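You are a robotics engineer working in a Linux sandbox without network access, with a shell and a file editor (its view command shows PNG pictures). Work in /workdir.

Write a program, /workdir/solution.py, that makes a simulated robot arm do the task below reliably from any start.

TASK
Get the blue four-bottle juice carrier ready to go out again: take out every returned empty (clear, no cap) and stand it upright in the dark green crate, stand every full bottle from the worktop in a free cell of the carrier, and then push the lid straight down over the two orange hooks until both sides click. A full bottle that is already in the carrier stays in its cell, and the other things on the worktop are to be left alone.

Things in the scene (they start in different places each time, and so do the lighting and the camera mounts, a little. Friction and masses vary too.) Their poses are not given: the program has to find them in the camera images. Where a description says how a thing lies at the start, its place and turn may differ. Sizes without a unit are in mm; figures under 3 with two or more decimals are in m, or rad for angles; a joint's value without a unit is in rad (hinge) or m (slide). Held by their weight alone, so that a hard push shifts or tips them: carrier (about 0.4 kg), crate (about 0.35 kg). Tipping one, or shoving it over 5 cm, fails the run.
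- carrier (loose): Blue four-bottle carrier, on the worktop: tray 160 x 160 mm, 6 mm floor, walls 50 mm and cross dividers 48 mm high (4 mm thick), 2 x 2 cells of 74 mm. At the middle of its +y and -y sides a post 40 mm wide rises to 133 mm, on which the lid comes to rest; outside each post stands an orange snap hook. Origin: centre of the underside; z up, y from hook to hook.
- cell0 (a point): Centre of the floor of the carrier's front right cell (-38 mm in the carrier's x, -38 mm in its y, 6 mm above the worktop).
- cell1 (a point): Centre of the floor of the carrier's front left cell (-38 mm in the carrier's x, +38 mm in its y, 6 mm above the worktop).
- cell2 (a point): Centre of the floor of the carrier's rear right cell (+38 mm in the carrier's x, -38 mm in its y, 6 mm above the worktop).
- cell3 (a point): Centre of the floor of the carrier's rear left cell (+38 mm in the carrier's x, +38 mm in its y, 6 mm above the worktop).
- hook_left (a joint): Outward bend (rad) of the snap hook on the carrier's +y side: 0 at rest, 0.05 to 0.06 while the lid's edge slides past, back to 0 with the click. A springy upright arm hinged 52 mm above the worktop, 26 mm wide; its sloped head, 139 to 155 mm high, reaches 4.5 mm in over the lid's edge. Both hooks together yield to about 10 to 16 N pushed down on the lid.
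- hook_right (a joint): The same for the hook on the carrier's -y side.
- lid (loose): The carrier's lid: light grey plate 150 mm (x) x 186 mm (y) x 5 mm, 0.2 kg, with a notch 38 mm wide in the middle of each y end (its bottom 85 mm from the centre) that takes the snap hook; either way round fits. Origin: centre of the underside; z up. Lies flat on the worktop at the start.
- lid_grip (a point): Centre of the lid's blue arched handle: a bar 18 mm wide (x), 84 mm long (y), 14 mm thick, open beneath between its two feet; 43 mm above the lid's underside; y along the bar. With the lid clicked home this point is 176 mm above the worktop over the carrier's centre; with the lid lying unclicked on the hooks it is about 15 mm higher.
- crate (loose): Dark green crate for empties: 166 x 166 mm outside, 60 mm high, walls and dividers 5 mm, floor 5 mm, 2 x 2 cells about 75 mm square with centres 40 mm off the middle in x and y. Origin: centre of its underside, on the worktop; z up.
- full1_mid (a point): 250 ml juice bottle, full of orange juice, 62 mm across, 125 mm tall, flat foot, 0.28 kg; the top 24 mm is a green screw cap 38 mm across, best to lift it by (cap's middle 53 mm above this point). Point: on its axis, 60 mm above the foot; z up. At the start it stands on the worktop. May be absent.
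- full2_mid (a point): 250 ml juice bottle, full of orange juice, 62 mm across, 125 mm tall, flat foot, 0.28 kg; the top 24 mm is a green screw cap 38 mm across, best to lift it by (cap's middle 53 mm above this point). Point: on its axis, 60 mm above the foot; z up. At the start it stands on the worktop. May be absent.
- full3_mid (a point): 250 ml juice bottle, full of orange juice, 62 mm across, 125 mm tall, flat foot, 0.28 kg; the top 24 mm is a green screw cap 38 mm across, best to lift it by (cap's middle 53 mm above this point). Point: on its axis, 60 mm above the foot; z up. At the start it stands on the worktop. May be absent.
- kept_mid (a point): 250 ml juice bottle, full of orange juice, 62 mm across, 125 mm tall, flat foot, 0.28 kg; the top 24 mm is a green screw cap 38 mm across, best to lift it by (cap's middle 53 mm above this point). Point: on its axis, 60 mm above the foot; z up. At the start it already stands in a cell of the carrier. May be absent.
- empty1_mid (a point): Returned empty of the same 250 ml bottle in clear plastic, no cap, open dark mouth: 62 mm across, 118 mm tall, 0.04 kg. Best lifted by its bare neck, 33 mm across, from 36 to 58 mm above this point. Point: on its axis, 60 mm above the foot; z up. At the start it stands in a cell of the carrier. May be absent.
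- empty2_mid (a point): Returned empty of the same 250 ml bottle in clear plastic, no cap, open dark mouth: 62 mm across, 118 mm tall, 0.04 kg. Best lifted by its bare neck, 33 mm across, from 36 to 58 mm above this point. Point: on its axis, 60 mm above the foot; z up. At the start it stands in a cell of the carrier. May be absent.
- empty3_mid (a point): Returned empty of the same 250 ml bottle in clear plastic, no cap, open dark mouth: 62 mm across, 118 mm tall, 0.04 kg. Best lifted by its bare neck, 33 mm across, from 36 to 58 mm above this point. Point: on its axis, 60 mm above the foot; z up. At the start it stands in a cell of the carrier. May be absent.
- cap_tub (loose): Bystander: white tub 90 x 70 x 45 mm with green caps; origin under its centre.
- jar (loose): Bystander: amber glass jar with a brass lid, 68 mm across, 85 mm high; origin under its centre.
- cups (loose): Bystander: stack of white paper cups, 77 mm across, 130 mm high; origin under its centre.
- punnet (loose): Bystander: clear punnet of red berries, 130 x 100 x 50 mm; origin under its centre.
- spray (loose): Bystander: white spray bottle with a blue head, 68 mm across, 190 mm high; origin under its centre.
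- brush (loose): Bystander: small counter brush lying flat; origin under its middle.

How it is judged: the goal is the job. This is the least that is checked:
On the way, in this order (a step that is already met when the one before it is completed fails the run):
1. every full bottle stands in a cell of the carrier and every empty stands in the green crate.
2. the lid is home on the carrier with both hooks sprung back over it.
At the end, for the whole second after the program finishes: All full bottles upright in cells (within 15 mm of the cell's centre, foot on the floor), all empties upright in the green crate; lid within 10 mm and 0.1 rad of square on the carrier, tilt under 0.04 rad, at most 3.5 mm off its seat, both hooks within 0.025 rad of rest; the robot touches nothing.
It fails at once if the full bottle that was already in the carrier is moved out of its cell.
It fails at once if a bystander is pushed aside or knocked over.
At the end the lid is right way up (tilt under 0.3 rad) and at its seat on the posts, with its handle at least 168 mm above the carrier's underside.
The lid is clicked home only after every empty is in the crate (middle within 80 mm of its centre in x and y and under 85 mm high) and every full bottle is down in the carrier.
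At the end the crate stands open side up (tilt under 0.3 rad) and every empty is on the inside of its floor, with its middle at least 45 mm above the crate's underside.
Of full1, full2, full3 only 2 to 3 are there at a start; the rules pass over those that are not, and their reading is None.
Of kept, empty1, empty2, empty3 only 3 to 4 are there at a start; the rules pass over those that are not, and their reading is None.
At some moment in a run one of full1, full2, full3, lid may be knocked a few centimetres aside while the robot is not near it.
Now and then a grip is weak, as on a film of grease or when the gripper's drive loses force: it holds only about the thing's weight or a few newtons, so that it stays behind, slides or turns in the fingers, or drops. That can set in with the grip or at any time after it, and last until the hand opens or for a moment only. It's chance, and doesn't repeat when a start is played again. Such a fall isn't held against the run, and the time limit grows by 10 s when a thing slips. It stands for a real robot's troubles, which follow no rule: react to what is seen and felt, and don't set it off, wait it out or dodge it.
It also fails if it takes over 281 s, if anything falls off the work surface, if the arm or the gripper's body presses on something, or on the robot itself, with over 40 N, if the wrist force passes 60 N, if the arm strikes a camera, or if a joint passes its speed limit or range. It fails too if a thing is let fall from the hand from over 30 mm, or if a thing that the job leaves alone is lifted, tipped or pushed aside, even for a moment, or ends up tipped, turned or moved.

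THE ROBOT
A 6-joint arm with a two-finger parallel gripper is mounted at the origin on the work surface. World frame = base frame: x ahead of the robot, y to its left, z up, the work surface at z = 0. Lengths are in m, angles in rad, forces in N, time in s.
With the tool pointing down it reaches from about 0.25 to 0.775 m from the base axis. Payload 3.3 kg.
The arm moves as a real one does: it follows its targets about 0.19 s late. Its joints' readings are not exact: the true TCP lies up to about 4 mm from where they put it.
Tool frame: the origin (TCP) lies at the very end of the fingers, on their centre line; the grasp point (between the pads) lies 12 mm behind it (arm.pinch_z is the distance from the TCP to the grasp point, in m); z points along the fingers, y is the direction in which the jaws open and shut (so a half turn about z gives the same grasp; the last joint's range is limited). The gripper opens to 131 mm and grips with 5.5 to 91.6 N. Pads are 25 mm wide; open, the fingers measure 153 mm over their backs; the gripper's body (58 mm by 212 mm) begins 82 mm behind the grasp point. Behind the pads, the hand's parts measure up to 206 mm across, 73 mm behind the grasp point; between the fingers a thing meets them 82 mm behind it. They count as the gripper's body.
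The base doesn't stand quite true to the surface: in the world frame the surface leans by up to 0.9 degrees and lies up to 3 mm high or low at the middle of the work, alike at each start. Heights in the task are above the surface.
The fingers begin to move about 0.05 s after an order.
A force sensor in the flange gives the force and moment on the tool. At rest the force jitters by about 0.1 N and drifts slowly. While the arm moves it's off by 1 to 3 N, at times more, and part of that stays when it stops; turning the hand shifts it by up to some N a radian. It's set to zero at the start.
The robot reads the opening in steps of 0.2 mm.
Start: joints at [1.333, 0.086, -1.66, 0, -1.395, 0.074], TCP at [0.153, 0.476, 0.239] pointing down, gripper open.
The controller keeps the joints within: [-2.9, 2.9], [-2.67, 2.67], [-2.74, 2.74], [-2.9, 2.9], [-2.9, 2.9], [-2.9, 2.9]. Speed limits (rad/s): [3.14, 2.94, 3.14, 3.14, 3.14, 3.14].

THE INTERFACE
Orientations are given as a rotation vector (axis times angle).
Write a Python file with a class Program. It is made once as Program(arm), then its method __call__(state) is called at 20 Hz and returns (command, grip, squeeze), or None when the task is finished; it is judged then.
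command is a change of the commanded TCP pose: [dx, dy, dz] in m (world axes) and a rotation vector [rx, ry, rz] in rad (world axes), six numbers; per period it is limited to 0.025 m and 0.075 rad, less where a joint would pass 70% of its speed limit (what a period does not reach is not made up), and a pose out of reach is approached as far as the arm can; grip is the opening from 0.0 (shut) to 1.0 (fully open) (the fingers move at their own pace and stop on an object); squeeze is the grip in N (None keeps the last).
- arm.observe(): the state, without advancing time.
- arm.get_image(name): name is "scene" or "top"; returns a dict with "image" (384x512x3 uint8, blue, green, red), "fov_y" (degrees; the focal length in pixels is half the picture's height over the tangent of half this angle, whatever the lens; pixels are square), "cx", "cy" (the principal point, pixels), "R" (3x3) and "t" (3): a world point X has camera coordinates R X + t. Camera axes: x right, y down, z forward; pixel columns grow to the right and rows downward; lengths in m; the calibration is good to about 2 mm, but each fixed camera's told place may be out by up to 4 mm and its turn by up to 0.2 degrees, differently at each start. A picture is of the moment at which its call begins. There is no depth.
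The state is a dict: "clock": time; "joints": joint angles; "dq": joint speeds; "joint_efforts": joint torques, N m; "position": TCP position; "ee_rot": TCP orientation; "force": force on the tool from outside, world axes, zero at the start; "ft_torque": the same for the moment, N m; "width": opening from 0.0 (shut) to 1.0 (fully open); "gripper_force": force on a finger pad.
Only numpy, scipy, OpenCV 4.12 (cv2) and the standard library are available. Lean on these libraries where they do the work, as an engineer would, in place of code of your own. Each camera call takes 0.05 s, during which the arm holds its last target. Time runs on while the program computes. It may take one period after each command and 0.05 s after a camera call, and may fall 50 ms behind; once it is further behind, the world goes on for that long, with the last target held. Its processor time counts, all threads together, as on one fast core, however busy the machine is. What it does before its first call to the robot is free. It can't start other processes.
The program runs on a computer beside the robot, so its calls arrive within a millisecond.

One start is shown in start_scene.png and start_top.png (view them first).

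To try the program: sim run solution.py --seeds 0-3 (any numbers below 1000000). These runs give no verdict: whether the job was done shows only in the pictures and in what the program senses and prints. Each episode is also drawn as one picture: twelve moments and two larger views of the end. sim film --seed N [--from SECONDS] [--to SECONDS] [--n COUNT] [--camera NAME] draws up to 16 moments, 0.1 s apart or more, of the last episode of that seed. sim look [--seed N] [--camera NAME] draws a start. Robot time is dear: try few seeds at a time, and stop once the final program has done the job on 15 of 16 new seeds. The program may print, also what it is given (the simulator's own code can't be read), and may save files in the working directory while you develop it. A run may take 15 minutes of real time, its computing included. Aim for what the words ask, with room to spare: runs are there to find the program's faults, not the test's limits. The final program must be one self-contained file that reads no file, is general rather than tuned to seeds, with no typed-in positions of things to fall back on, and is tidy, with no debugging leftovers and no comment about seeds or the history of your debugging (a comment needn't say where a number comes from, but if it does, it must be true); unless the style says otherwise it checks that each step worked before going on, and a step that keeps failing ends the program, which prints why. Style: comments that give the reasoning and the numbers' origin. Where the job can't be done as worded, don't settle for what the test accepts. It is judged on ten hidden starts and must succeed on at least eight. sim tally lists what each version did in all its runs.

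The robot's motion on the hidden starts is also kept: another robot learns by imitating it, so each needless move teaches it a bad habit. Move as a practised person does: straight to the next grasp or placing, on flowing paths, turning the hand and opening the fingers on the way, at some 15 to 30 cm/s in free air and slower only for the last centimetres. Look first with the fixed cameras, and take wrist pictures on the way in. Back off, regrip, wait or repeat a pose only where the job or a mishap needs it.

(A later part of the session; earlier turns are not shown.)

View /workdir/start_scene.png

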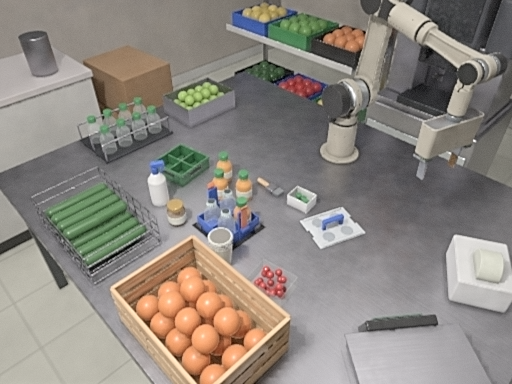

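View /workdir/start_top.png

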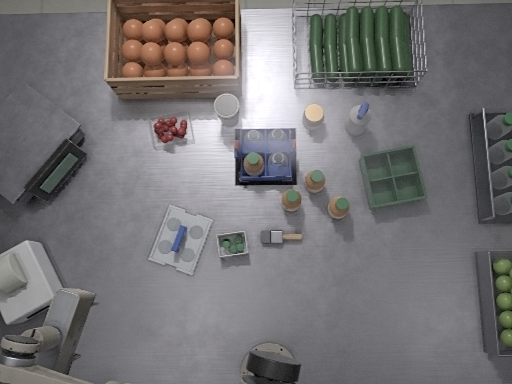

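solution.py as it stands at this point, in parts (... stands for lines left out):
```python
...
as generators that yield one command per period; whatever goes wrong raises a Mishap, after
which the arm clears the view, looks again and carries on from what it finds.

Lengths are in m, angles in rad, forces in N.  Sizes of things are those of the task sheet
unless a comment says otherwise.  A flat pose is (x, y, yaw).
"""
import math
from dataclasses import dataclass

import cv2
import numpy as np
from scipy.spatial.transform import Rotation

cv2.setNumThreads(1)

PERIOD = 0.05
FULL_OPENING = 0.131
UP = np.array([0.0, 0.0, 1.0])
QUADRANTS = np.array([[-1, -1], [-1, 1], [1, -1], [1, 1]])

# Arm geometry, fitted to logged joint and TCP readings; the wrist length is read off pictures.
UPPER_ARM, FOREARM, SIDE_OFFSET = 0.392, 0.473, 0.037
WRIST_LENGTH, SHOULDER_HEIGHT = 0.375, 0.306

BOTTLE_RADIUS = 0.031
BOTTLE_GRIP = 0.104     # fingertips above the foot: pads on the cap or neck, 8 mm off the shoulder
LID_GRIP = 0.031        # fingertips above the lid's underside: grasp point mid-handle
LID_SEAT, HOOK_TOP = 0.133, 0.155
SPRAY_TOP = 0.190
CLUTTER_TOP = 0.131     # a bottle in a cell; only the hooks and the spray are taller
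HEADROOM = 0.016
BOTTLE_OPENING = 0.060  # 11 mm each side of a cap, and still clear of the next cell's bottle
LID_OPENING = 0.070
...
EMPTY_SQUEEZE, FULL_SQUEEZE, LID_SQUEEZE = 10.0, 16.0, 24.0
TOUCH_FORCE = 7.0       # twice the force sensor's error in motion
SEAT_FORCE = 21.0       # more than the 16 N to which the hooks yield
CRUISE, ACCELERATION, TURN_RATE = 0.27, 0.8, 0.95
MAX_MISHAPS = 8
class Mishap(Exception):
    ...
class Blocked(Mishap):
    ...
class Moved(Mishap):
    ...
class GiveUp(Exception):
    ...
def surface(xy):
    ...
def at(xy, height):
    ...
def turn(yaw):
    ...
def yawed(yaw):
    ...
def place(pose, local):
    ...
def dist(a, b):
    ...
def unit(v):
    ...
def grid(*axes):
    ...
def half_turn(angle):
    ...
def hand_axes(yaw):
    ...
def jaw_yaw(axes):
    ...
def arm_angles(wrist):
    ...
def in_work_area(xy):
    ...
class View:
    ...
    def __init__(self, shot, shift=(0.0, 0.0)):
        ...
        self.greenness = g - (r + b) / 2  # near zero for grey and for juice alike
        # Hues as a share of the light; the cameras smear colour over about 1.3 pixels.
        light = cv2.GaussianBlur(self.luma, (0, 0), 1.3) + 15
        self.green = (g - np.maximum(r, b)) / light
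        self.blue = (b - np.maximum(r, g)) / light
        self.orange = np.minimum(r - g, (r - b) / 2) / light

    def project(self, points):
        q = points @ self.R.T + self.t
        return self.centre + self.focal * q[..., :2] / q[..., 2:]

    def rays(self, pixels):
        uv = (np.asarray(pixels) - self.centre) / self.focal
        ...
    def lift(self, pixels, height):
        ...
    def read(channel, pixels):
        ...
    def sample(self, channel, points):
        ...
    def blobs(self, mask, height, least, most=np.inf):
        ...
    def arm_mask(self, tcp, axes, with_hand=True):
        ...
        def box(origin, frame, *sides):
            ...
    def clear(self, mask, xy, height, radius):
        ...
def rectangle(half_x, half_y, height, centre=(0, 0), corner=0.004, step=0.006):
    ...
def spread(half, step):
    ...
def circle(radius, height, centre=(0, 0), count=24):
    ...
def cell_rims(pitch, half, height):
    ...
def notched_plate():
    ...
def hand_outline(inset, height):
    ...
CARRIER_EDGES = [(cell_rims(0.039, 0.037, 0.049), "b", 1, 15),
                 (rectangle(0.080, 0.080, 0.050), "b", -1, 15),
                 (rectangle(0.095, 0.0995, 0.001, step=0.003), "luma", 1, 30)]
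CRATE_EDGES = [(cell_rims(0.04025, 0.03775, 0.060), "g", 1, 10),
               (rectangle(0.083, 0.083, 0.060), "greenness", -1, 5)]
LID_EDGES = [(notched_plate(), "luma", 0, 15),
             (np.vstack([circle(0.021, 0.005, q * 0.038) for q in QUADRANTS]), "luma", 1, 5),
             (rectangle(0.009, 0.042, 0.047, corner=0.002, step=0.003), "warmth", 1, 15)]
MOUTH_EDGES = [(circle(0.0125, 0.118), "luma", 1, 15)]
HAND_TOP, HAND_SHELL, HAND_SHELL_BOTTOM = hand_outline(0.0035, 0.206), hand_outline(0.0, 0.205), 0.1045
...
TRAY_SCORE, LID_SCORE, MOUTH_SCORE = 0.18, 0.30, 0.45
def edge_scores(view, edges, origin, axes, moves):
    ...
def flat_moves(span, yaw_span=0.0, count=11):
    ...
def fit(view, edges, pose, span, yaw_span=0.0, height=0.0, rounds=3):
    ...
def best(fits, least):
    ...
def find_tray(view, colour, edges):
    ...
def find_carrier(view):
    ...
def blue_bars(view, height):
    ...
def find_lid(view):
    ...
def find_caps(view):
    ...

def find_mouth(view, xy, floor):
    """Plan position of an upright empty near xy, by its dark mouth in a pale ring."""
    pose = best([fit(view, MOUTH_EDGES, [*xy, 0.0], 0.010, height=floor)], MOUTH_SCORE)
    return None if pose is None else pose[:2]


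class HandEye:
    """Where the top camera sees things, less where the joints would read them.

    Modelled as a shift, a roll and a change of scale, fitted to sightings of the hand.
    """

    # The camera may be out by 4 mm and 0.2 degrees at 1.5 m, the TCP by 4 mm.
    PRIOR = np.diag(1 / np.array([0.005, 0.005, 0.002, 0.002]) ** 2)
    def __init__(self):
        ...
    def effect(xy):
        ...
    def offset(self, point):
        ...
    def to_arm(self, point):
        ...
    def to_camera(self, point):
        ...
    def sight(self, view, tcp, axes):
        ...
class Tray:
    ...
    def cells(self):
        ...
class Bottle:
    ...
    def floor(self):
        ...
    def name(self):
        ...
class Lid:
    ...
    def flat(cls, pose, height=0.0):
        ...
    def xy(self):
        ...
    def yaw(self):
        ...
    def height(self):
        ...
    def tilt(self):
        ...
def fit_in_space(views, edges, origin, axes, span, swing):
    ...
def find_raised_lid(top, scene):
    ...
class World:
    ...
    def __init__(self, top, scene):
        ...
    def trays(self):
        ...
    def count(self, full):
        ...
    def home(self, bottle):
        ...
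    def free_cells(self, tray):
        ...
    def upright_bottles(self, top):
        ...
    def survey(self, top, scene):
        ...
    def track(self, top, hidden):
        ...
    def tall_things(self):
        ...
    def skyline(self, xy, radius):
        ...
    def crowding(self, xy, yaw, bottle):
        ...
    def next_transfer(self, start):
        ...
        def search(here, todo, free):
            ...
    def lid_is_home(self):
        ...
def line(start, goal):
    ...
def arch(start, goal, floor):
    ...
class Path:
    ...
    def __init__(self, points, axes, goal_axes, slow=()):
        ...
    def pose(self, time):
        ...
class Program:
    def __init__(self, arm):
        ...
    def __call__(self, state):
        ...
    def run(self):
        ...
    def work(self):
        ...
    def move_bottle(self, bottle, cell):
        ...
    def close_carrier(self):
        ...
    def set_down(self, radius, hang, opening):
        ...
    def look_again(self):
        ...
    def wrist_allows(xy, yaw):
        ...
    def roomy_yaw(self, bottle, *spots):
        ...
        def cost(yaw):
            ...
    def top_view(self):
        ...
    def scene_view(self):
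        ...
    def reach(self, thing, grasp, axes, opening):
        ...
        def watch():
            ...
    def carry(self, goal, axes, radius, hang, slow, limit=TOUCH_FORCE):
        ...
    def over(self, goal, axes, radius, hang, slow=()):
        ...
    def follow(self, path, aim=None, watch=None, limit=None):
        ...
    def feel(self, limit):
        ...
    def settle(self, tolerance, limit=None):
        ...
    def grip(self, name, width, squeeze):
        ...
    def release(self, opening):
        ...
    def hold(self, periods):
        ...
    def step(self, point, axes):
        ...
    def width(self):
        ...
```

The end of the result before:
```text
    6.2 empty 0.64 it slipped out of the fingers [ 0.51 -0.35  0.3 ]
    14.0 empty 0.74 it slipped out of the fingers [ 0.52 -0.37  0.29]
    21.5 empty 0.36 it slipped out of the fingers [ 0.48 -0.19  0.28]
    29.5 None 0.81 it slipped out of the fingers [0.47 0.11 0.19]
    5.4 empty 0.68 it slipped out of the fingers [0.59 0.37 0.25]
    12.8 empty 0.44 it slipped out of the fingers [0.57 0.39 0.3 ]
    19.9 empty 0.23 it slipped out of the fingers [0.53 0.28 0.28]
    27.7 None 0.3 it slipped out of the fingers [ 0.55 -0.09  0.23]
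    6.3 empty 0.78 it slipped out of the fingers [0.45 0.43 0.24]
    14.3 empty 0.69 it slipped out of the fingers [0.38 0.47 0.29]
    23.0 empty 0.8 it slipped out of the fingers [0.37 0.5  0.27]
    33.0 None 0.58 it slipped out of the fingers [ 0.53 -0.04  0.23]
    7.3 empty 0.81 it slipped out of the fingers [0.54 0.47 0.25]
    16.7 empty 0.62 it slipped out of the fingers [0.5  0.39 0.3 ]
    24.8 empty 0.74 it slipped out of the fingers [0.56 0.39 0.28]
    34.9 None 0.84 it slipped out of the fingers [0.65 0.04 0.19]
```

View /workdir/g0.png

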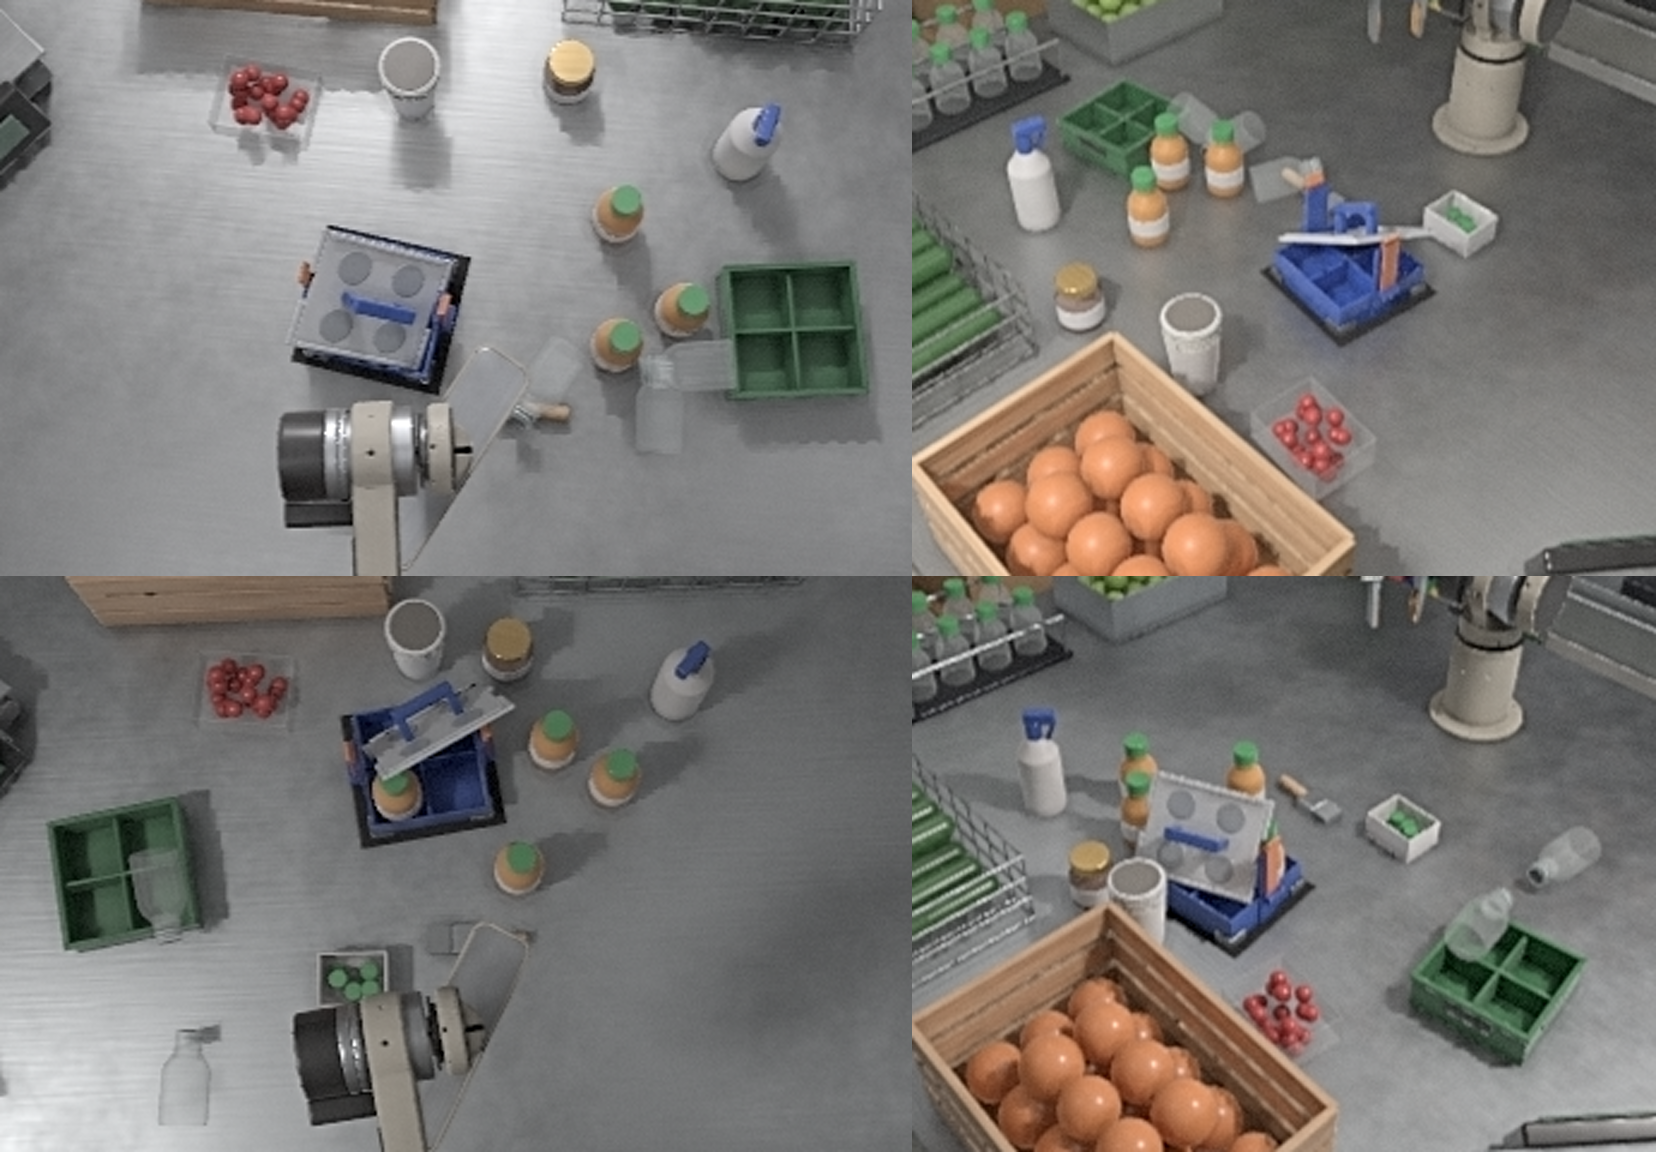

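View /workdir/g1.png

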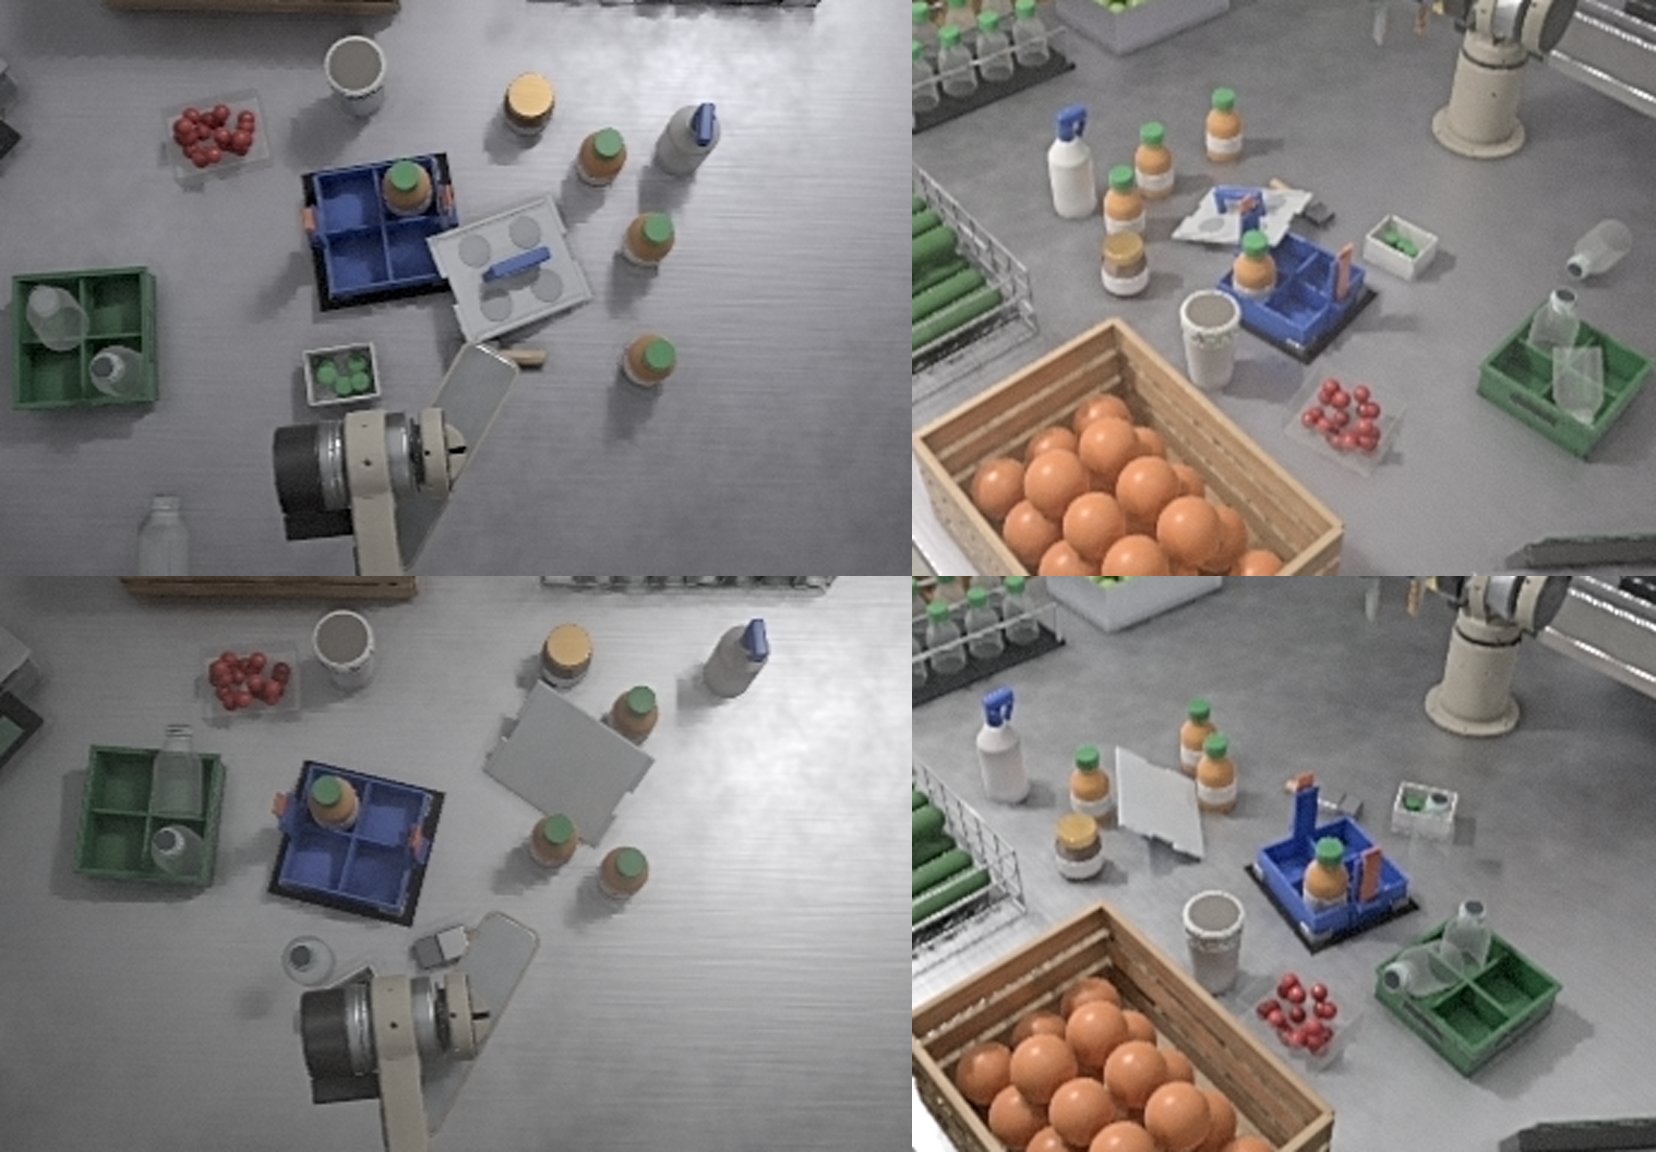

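```bash
cd /workdir; cat > t13.py <<'E'
from solution import *
import pickle
ims=[]
for t,px,ang in [('d1',(70+497/2.4,90+342/2.4),.52),('d6',(70+640/2.4,90+(715-576)/2.4),.33),('d12',(70+516/2.4,90+(865-576)/2.4),3.05),('e9',(70+186/2.4,90+(1085-576)/2.4),-.03),('e7',(70+690/2.4,90+365/2.4),1.67)]:
    log,pics=pickle.load(open('logs/%s.pkl'%t,'rb')); c=pics[-2][2]; v=View(c); xy=v.lift(np.array(px),.031)
    im=v.sample(c['image'],at(place([*xy,ang],grid(np.linspace(.08,-.08,481),np.linspace(.05,-.05,301))),.031))
    im=cv2.normalize(im,None,0,255,cv2.NORM_MINMAX); im[::30,::5]=(0,0,255); im[::5,::30]=(0,0,255); ims.append(im)
cv2.imwrite('g.png',np.hstack(ims))
E
python3 t13.py
```

View /workdir/g.png

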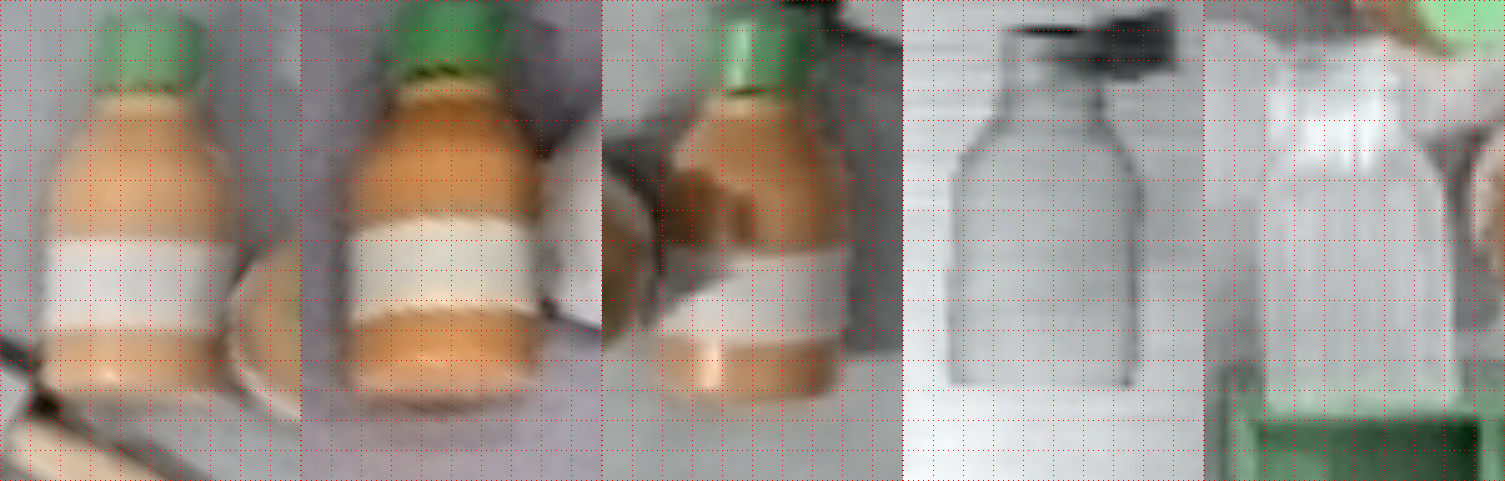

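```bash
cd /workdir; python3 - <<'E'
s=open('solution.py').read()
s=s.replace("from dataclasses import dataclass\n","from dataclasses import dataclass\nfrom functools import cached_property\n")
s=s.replace('''    def project(self, points):''','''    @cached_property
    def slopes(self):
        """Brightness gradient per pixel, as a share of the light."""
        smooth = np.log(cv2.GaussianBlur(self.luma, (0, 0), 0.7) + 20)
        return np.dstack([cv2.Sobel(smooth, cv2.CV_32F, 1, 0), cv2.Sobel(smooth, cv2.CV_32F, 0, 1)]) / 8

    def project(self, points):''',1)
s=s.replace('''class HandEye:''','''def bottle_silhouette(view, middles, axes, full):
    """Pixels on the outlines of bottles with these middles and foot-to-top axes, and the normals."""
    # Height, radius and slope of the side, read off pictures of lying bottles.
    neck, top = (0.019, 0.125) if full else (0.0165, 0.118)
    side = [(z, BOTTLE_RADIUS, 0.0) for z in np.linspace(0.005, 0.065, 7)]
    side += [(0.073, 0.030, -0.3), (0.080, 0.027, -0.6), (0.088, 0.0215, -0.7), (0.103, neck, 0.0), (0.113, neck, 0.0)]
    z, radius, slope = np.array(side + [(0.0, BOTTLE_RADIUS, 0.0)] * 3 + [(top, neck, 0.0)] * 2).T
    pixels = view.project(middles)
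    along = (view.project(middles + 1e-3 * axes) - pixels) / 1e-3
    scale = view.focal / (middles @ view.R[2] + view.t[2])[:, None]
    end_on = np.abs(np.sum(axes * unit(middles - view.eye), axis=1, keepdims=True)) + 1e-3
    # Each level circle appears as an ellipse; `phase` is the sine of where the outline touches it.
    phase = np.clip(-slope * end_on / np.sqrt(np.maximum(1 - end_on ** 2, 1e-3)), -1, 1)
    phase[:, len(side):] = -0.5, -0.85, -0.98, 0.7, 0.97
    girth = np.sqrt(1 - phase ** 2)
    ahead = unit(along + 1e-9)[:, None]
    spine = pixels[:, None] + (z - 0.06)[:, None] * along[:, None] + (scale * radius * end_on * phase)[..., None] * ahead
    points, normals = [], []
    for across in (ahead[..., ::-1] * [1, -1], ahead[..., ::-1] * [-1, 1]):
        points.append(spine + (scale * radius * girth)[..., None] * across)
        normals.append(unit((phase / end_on)[..., None] * ahead + girth[..., None] * across))
    return np.hstack(points), np.hstack(normals)


def bottle_edges(view, middles, axes, full):
    """For each point of each silhouette, how surely (0 to 1) the picture has an edge along it."""
    points, normals = bottle_silhouette(view, middles, axes, full)
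    slope = view.read(view.slopes, points)
    return np.sum(slope * normals, axis=2) ** 2 / (np.sum(slope ** 2, axis=2) + 0.02 ** 2)


def swing_in_hand(scene, tcp, axes, full, held):
    """How far a held bottle has turned about the jaws' axis and slid down; zeros unless plain.

    held is the axis it is taken to have so far.
    """
    swing, slide, aside = grid(np.linspace(-0.6, 0.6, 49), np.linspace(-0.004, 0.016, 6),
                               np.linspace(-0.004, 0.004, 5)).reshape(-1, 3).T
    axis = Rotation.from_rotvec(swing[:, None] * axes[:, 1]).apply(held)
    pinch = tcp - axes[:, 2] * PINCH + aside[:, None] * axes[:, 0]
    middles = pinch - axis * (BOTTLE_GRIP + PINCH - 0.06 + slide)[:, None]
    scores = bottle_edges(scene, middles, axis, full).mean(axis=1) - 5 * np.abs(aside)
    k = scores.argmax()
    return swing[k], slide[k], aside[k], scores[k], scores[np.abs(swing) < 0.06].max()


def find_stray(top, scene, first_top, first_scene, full, taken):
    """Middle and axis of a bottle that has come to rest where none was at the start.

    taken marks the top camera's pixels that are accounted for.
    """
    def score(view, first, middles, axes):
        value = np.mean(bottle_edges(view, middles, axes, full) * (1 - 0.7 * bottle_edges(first, middles, axes, full)), axis=1)
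        if full:  # juice in the shoulder and the foot, green at the cap
            for channel, z in ((view.orange, 0.015), (view.orange, -0.052), (view.green, 0.055)):
                value += 0.1 * (view.sample(channel, (middles + z * axes)[:, None])[:, 0] > 0.06)
        return value

    def directions(rises, count):
        rise, heading = grid(rises, np.arange(count) * 2 * np.pi / count).reshape(-1, 2).T
        return np.c_[np.cos(rise) * np.cos(heading), np.cos(rise) * np.sin(heading), np.sin(rise)]

    # From above: try every heading wherever there are edges that were not there before.
    fresh = np.maximum(np.linalg.norm(top.slopes, axis=2) - np.linalg.norm(first_top.slopes, axis=2), 0)
    fresh = cv2.blur(np.float32(fresh > 0.015) * (taken == 0), (25, 25)) * (taken == 0)
    if full:
        fresh *= cv2.dilate(top.orange, np.ones((15, 15))) > 0.06
    pixels = np.argwhere(fresh[::2, ::2] > 0.06)[:, ::-1] * 2
    spots = np.array([xy for xy in top.lift(pixels, BOTTLE_RADIUS) if in_work_area(xy)]).reshape(-1, 2)
    if not len(spots):
        return None
    middles = at(spots, BOTTLE_RADIUS)
    headings = directions([0.0], 24)
    scores = np.array([score(top, first_top, middles, np.broadcast_to(axis, middles.shape)) for axis in headings])
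    scores, fits = scores.max(axis=0), []
    draws = np.random.default_rng(0).normal(size=(400, 6))
    while len(fits) < 12 and scores.max() > 0.1:
        spot = middles[scores.argmax()]
        scores[dist(spots, spot) < 0.02] = 0
        # Both cameras: slide along the line of sight and try every axis, then refine.
        axes = directions(np.linspace(-1.5, 1.5, 11), 24)
        tries = []
        for height in np.arange(BOTTLE_RADIUS, 0.14, 0.008):
            there = np.broadcast_to(at(top.lift(top.project(spot), height), height), axes.shape)
            both = score(top, first_top, there, axes) + score(scene, first_scene, there, axes)
            tries.append(((there[0], axes[both.argmax()]), both.max()))
        middle, axis = best(tries, -1.0)
        for shrink in 0.7 ** np.arange(7):
            there, axes = middle + draws[:, :3] * 0.005 * shrink, unit(axis + draws[:, 3:] * 0.15 * shrink)
            both = (score(top, first_top, there, axes) + score(scene, first_scene, there, axes)) / 2
            elite = np.argsort(both)[-10:]
            middle, axis = there[elite].mean(axis=0), unit(axes[elite].mean(axis=0))
        fits.append(((middle, axis), both.max()))
    return sorted(fits, key=lambda f: -f[1])


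class HandEye:''',1)
s=s.replace("FULL_OPENING = 0.131\n","FULL_OPENING = 0.131\nPINCH = 0.012           # from the fingertips back to the grasp point\n")
open('solution.py','w').write(s)
E
cat > t14.py <<'E'
from solution import *
import pickle,time
np.set_printoptions(precision=3,suppress=True,linewidth=200)
def draw(im,v,m,a,full,s,col=(0,0,255)):
    for q in (bottle_silhouette(v,m[None],a[None],full)[0][0]+.5)*s-.5: cv2.circle(im,tuple((q*16).round().astype(int)),14,col,-1,cv2.LINE_AA,4)
rows=[]
for t in ('d1','d6','d7','d12','e7','e9','e14','e15','s9'):
    log,pics=pickle.load(open('logs/%s.pkl'%t,'rb')); ft=View(pics[0][2]); w=World(ft,View(pics[1][2])); fs=View(pics[1][2],w.scene_shift)
    he=HandEye(); 
    if t[0]!='d':
      out=[]
      for n,st,c in pics[2:]:
        if n=='scene' and abs(st['width']*131-32.5)<1:
            he.error=min(log,key=lambda l:abs(l[0]['clock']-st['clock']))[5]; t0=time.time()
            out.append(swing_in_hand(View(c,w.scene_shift),he.to_camera(st['position']),Rotation.from_rotvec(st['ee_rot']).as_matrix(),False,UP))
      print(t,time.time()-t0); print(np.array(out).T)
    if t=='s9': break
    top,sc=View(pics[-2][2]),View(pics[-1][2],w.scene_shift); st=pics[-2][1]; full=t[0]=='d'
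    taken=cv2.dilate(top.arm_mask(st['position'],Rotation.from_rotvec(st['ee_rot']).as_matrix()),np.ones((3,3)))
    for b in w.upright_bottles(top): cv2.circle(taken,tuple(top.project(at(b.xy,.07)).round().astype(int)),11,255,-1)
    t0=time.time(); F=find_stray(top,sc,ft,fs,full,taken); print(t,'%.1fs'%(time.time()-t0),[(f[0][0].round(3).tolist(),f[0][1].round(2).tolist(),round(float(f[1]),2)) for f in F[:5]])
    r=[]
    for v,c,sl in((top,pics[-2][2],np.s_[180:660,140:900]),(sc,pics[-1][2],np.s_[180:660,220:840])):
        im=cv2.resize(c['image'],None,fx=2,fy=2,interpolation=2)
        for f,col in zip(F[:4][::-1],[(255,0,0),(0,255,0),(0,255,255),(0,0,255)][-len(F[:4]):]): draw(im,v,*f[0],full,2,col)
        r.append(im[sl])
    rows.append(np.hstack(r))
cv2.imwrite('g0.png',np.vstack(rows[:4]));cv2.imwrite('g1.png',np.vstack(rows[4:]))
E
python3 t14.py
```

View /workdir/g1.png

```text
d1 1.7s [([0.439, -0.032, 0.033], [0.83, 0.56, 0.06], 0.87), ([0.41, -0.054, 0.023], [-0.66, -0.64, -0.41], 0.75), ([0.418, -0.082, 0.062], [0.38, -0.58, 0.72], 0.72), ([0.429, -0.062, 0.072], [0.2, -0.87, 0.45], 0.71), ([0.453, -0.077, 0.08], [-0.41, -0.77, 0.48], 0.7)]
d6 1.8s [([0.73, -0.252, 0.028], [0.79, 0.55, 0.28], 0.85), ([0.722, -0.24, 0.05], [0.95, 0.31, -0.02], 0.83), ([0.721, -0.252, 0.045], [0.62, 0.52, 0.58], 0.83), ([0.706, -0.238, 0.064], [0.24, 0.61, 0.75], 0.74), ([0.689, -0.267, 0.034], [-0.53, -0.63, -0.57], 0.73)]
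d7 1.6s [([0.456, 0.114, 0.108], [-0.12, -0.36, 0.93], 0.78), ([0.463, 0.131, 0.081], [0.03, 0.41, -0.91], 0.73), ([0.443, 0.143, 0.087], [-0.37, 0.61, -0.7], 0.72), ([0.447, 0.093, 0.094], [-0.21, -0.28, -0.94], 0.71), ([0.481, 0.134, 0.132], [0.51, 0.32, 0.8], 0.68)]
d12 2.4s [([0.497, -0.076, 0.03], [-0.93, 0.35, 0.02], 0.85), ([0.483, -0.072, 0.034], [-0.99, 0.04, -0.14], 0.78), ([0.479, -0.056, 0.053], [-0.86, -0.31, -0.41], 0.72), ([0.49, -0.097, 0.058], [-0.96, 0.19, -0.2], 0.68), ([0.493, -0.127, 0.074], [0.25, -0.55, 0.8], 0.67)]
e7 0.014526605606079102
[[-0.025 -0.025 -0.025 -0.05  -0.05  -0.05  -0.1    0.    -0.075 -0.1   -0.1   -0.075  0.    -0.025 -0.025]
 [ 0.     0.     0.     0.004  0.     0.     0.004  0.     0.012  0.004  0.004  0.004  0.     0.     0.   ]
 [ 0.002  0.     0.     0.     0.     0.     0.     0.     0.     0.     0.     0.     0.     0.     0.   ]
 [ 0.83   0.866  0.859  0.822  0.853  0.829  0.82   0.833  0.809  0.83   0.845  0.796  0.762  0.809  0.736]
 [ 0.83   0.866  0.859  0.822  0.853  0.829  0.817  0.833  0.798  0.828  0.843  0.794  0.762  0.809  0.736]]
e7 2.7s [([0.422, -0.282, 0.077], [-0.18, 0.96, -0.19], 0.61), ([0.381, -0.261, 0.028], [1.0, 0.04, -0.02], 0.53), ([0.425, -0.295, 0.083], [-0.23, -0.97, 0.03], 0.52), ([0.431, -0.33, 0.077], [0.16, -0.99, -0.01], 0.51), ([0.496, 0.09, 0.106], [-0.29, -0.77, -0.57], 0.5)]
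e9 0.009804487228393555
[[ 0.05  -0.45   0.     0.575 -0.025  0.075 -0.15  -0.6    0.1   -0.05   0.    -0.175  0.025  0.05   0.    -0.05 ]
 [ 0.004  0.012  0.     0.     0.004  0.004  0.008  0.     0.     0.     0.004 -0.004  0.004  0.004  0.     0.004]
 [ 0.     0.002  0.002  0.     0.004 -0.004  0.     0.004  0.     0.004  0.     0.004  0.     0.     0.002  0.004]
 [ 0.67   0.503  0.563  0.561  0.515  0.55   0.621  0.625  0.66   0.597  0.564  0.704  0.732  0.549  0.585  0.529]
 [ 0.67   0.438  0.563  0.486  0.515  0.544  0.609  0.552  0.654  0.597  0.564  0.679  0.732  0.549  0.585  0.529]]
e9 3.2s [([0.257, 0.355, 0.036], [1.0, -0.06, 0.06], 0.72), ([0.48, 0.375, 0.08], [-0.99, -0.16, 0.01], 0.69), ([0.683, 0.055, 0.06], [-0.6, 0.64, -0.47], 0.55), ([0.651, 0.084, 0.104], [-0.37, 0.09, 0.92], 0.55), ([0.526, 0.383, 0.079], [0.99, 0.16, -0.01], 0.54)]
e14 0.01552891731262207
[[-0.025 -0.025 -0.025 -0.025  0.    -0.025 -0.075 -0.025 -0.025 -0.05   0.    -0.025  0.    -0.025  0.     0.05 ]
 [ 0.     0.     0.004  0.004  0.004  0.004  0.004  0.004  0.     0.     0.     0.004  0.004  0.004 -0.004  0.   ]
 [ 0.     0.     0.     0.     0.    -0.002  0.    -0.004  0.     0.002 -0.002  0.     0.     0.     0.    -0.004]
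 [ 0.618  0.495  0.519  0.498  0.482  0.502  0.6    0.565  0.644  0.653  0.518  0.549  0.436  0.42   0.524  0.627]
 [ 0.618  0.495  0.519  0.498  0.482  0.502  0.597  0.565  0.644  0.653  0.518  0.549  0.436  0.42   0.524  0.627]]
e14 3.6s [([0.154, 0.353, 0.035], [1.0, 0.03, 0.01], 0.73), ([0.467, -0.066, 0.022], [-0.19, 0.23, 0.95], 0.59), ([0.553, -0.088, 0.032], [0.27, -0.3, -0.91], 0.55), ([0.477, -0.106, 0.027], [0.25, -0.82, -0.52], 0.53), ([0.488, 0.031, 0.026], [-0.76, -0.52, -0.39], 0.52)]
e15 0.016110658645629883
[[-0.025 -0.125 -0.075 -0.175 -0.2   -0.6    0.025 -0.025]
 [ 0.004  0.004  0.004  0.012  0.008  0.016  0.008  0.004]
 [-0.002  0.002  0.     0.     0.    -0.004 -0.004 -0.004]
 [ 0.652  0.625  0.526  0.663  0.601  0.573  0.585  0.704]
 [ 0.652  0.595  0.514  0.645  0.51   0.529  0.585  0.704]]
e15 3.4s [([0.361, 0.206, 0.061], [-0.05, -0.03, 1.0], 0.58), ([0.679, -0.243, 0.035], [-0.51, -0.82, -0.26], 0.54), ([0.563, 0.386, 0.061], [-0.88, 0.17, -0.45], 0.5), ([0.606, 0.38, 0.077], [0.93, -0.07, 0.37], 0.49), ([0.71, -0.179, 0.06], [0.31, 0.95, -0.03], 0.47)]
s9 0.015644073486328125
[[-0.3  ]
 [ 0.008]
 [-0.004]
 [ 0.594]
 [ 0.473]]
```

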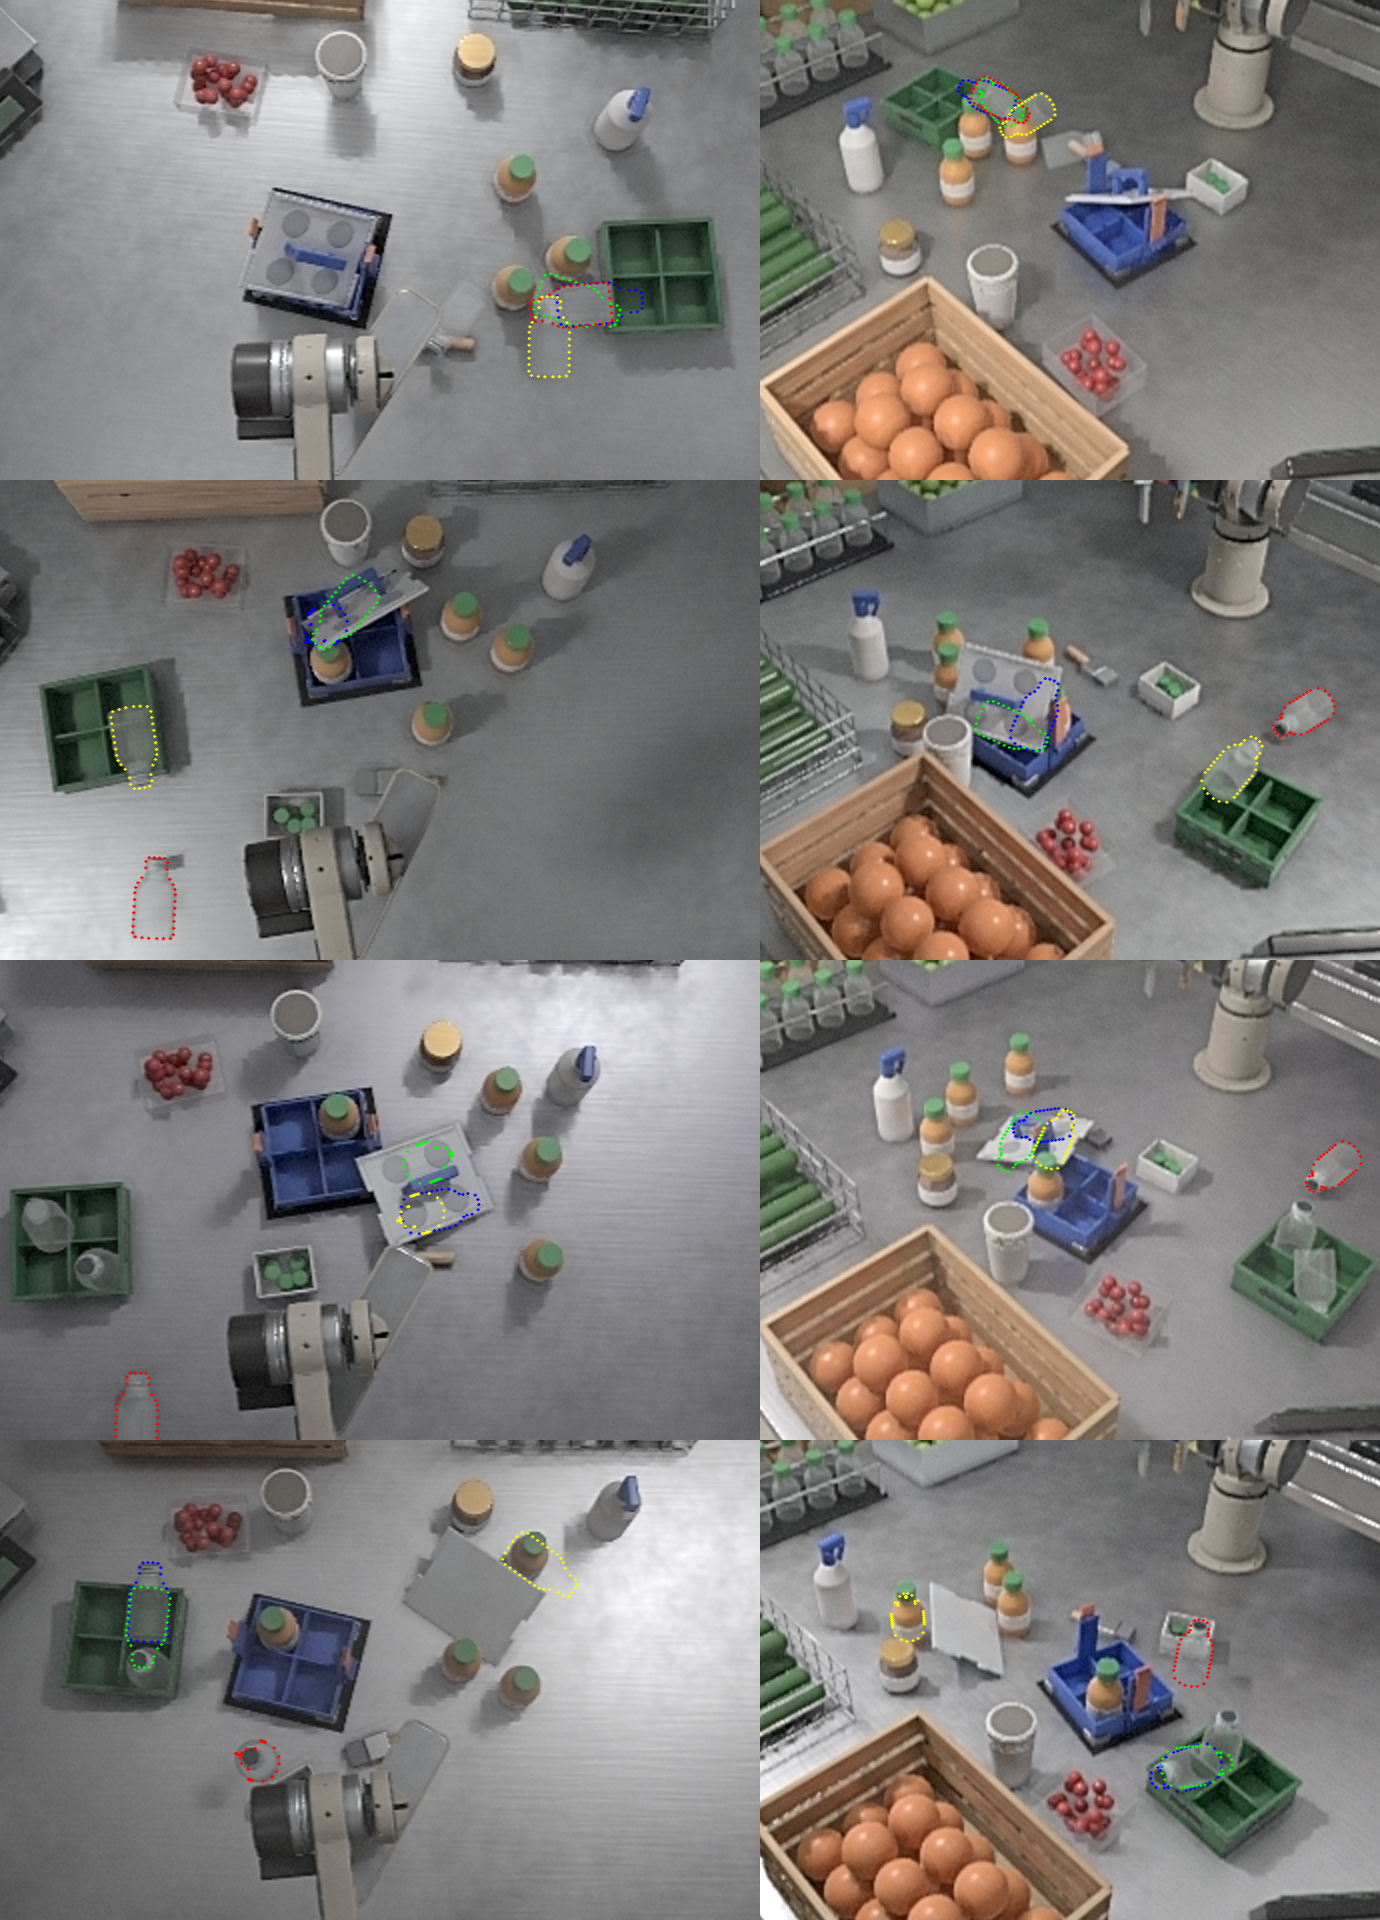

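```bash
cd /workdir; cat > t15.py <<'E'
from solution import *
import pickle,time,solution
np.set_printoptions(precision=3,suppress=True,linewidth=200)
swing, slide, aside = grid(np.linspace(-0.6, 0.6, 49), np.linspace(-0.002, 0.016, 4), np.linspace(-0.003, 0.003, 3)).reshape(-1, 3).T
ims=[]
for t in ('e7','e9','e14','e15','s9'):
    log,pics=pickle.load(open('logs/%s.pkl'%t,'rb')); ft=View(pics[0][2]); w=World(ft,View(pics[1][2])); fs=View(pics[1][2],w.scene_shift); he=HandEye()
    acc={};last=0;groups=[]
    for n,st,c in pics[2:]:
        if n=='scene' and abs(st['width']*131-32.5)<1:
            if st['clock']-last>2: groups.append([])
            last=st['clock']; he.error=min(log,key=lambda l:abs(l[0]['clock']-st['clock']))[5]
            v=View(c,w.scene_shift); tcp=he.to_camera(st['position']); axes=Rotation.from_rotvec(st['ee_rot']).as_matrix()
            axis = Rotation.from_rotvec(swing[:, None] * axes[:, 1]).apply(UP)
            mid = tcp - axes[:, 2] * PINCH + aside[:, None] * axes[:, 0] - axis * (BOTTLE_GRIP + PINCH - 0.06 + slide)[:, None]
            P,N=bottle_silhouette(v,mid,axis,False); vis=v.read(v.arm_mask(tcp,axes),P)==0
            g=v.read(v.slopes,P); g0=v.read(fs.slopes,P); r=lambda g,c:np.sum(g*N,2)**2/(np.sum(g*g,2)+c*c)
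            d=g-g0*.8; sg=-np.sum(d*N,2)/np.sqrt(np.sum(d*d,2)+.04**2)
            f=lambda x,b:np.where(vis,x,b).mean(1)
            groups[-1].append([f(r(g,.02),.35),f(r(g,.04)*(1-.7*r(g0,.04)),.2),f(r(d,.04),.2),f(sg,0)])
            u,y=v.project(tcp-[0,0,.05]).astype(int); ims.append(cv2.resize(c['image'][y-25:y+25,u-20:u+20],None,fx=3,fy=3,interpolation=2))
    for G in groups:
        G=np.array(G); M=G.mean(0)
        print(t,len(G),' | '.join('%6.3f m%.3f sd%.2f'%(swing[M[k].argmax()],M[k].max()-M[k][np.abs(swing)<.04].max(),swing[G[:,k].argmax(1)].std()) for k in range(4)))
ims+=[ims[0]*0]*(-len(ims)%15); cv2.imwrite('g.png',np.vstack([np.hstack(ims[i:i+15]) for i in range(0,len(ims),15)]))
E
python3 t15.py
```

View /workdir/g.png

```text
e7 6  0.025 m0.000 sd0.04 |  0.025 m0.000 sd0.04 |  0.025 m0.000 sd0.04 |  0.025 m0.000 sd0.04
e7 5 -0.025 m0.000 sd0.03 | -0.025 m0.000 sd0.04 | -0.050 m0.001 sd0.02 | -0.050 m0.000 sd0.02
e7 4  0.050 m0.000 sd0.05 |  0.025 m0.000 sd0.05 | -0.025 m0.000 sd0.02 | -0.025 m0.000 sd0.01
e9 6 -0.025 m0.000 sd0.29 | -0.025 m0.000 sd0.28 | -0.025 m0.000 sd0.05 |  0.025 m0.000 sd0.03
e9 6  0.000 m0.000 sd0.18 | -0.050 m0.000 sd0.13 |  0.025 m0.000 sd0.19 |  0.025 m0.000 sd0.20
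e9 4  0.000 m0.000 sd0.06 |  0.000 m0.000 sd0.05 | -0.025 m0.000 sd0.03 | -0.025 m0.000 sd0.02
e14 5  0.025 m0.000 sd0.02 |  0.025 m0.000 sd0.01 |  0.025 m0.000 sd0.01 |  0.025 m0.000 sd0.04
e14 5  0.000 m0.000 sd0.03 |  0.000 m0.000 sd0.01 |  0.000 m0.000 sd0.03 |  0.025 m0.000 sd0.03
e14 6  0.025 m0.000 sd0.04 |  0.025 m0.000 sd0.04 |  0.025 m0.000 sd0.02 |  0.025 m0.000 sd0.04
e15 3  0.000 m0.000 sd0.24 |  0.000 m0.000 sd0.06 |  0.000 m0.000 sd0.01 |  0.000 m0.000 sd0.02
e15 3 -0.175 m0.041 sd0.04 | -0.175 m0.025 sd0.05 | -0.125 m0.027 sd0.06 | -0.175 m0.047 sd0.06
e15 2 -0.025 m0.000 sd0.28 | -0.025 m0.000 sd0.32 | -0.025 m0.000 sd0.34 | -0.025 m0.000 sd0.03
s9 1 -0.300 m0.212 sd0.00 | -0.300 m0.186 sd0.00 | -0.100 m0.007 sd0.00 | -0.200 m0.144 sd0.00
```

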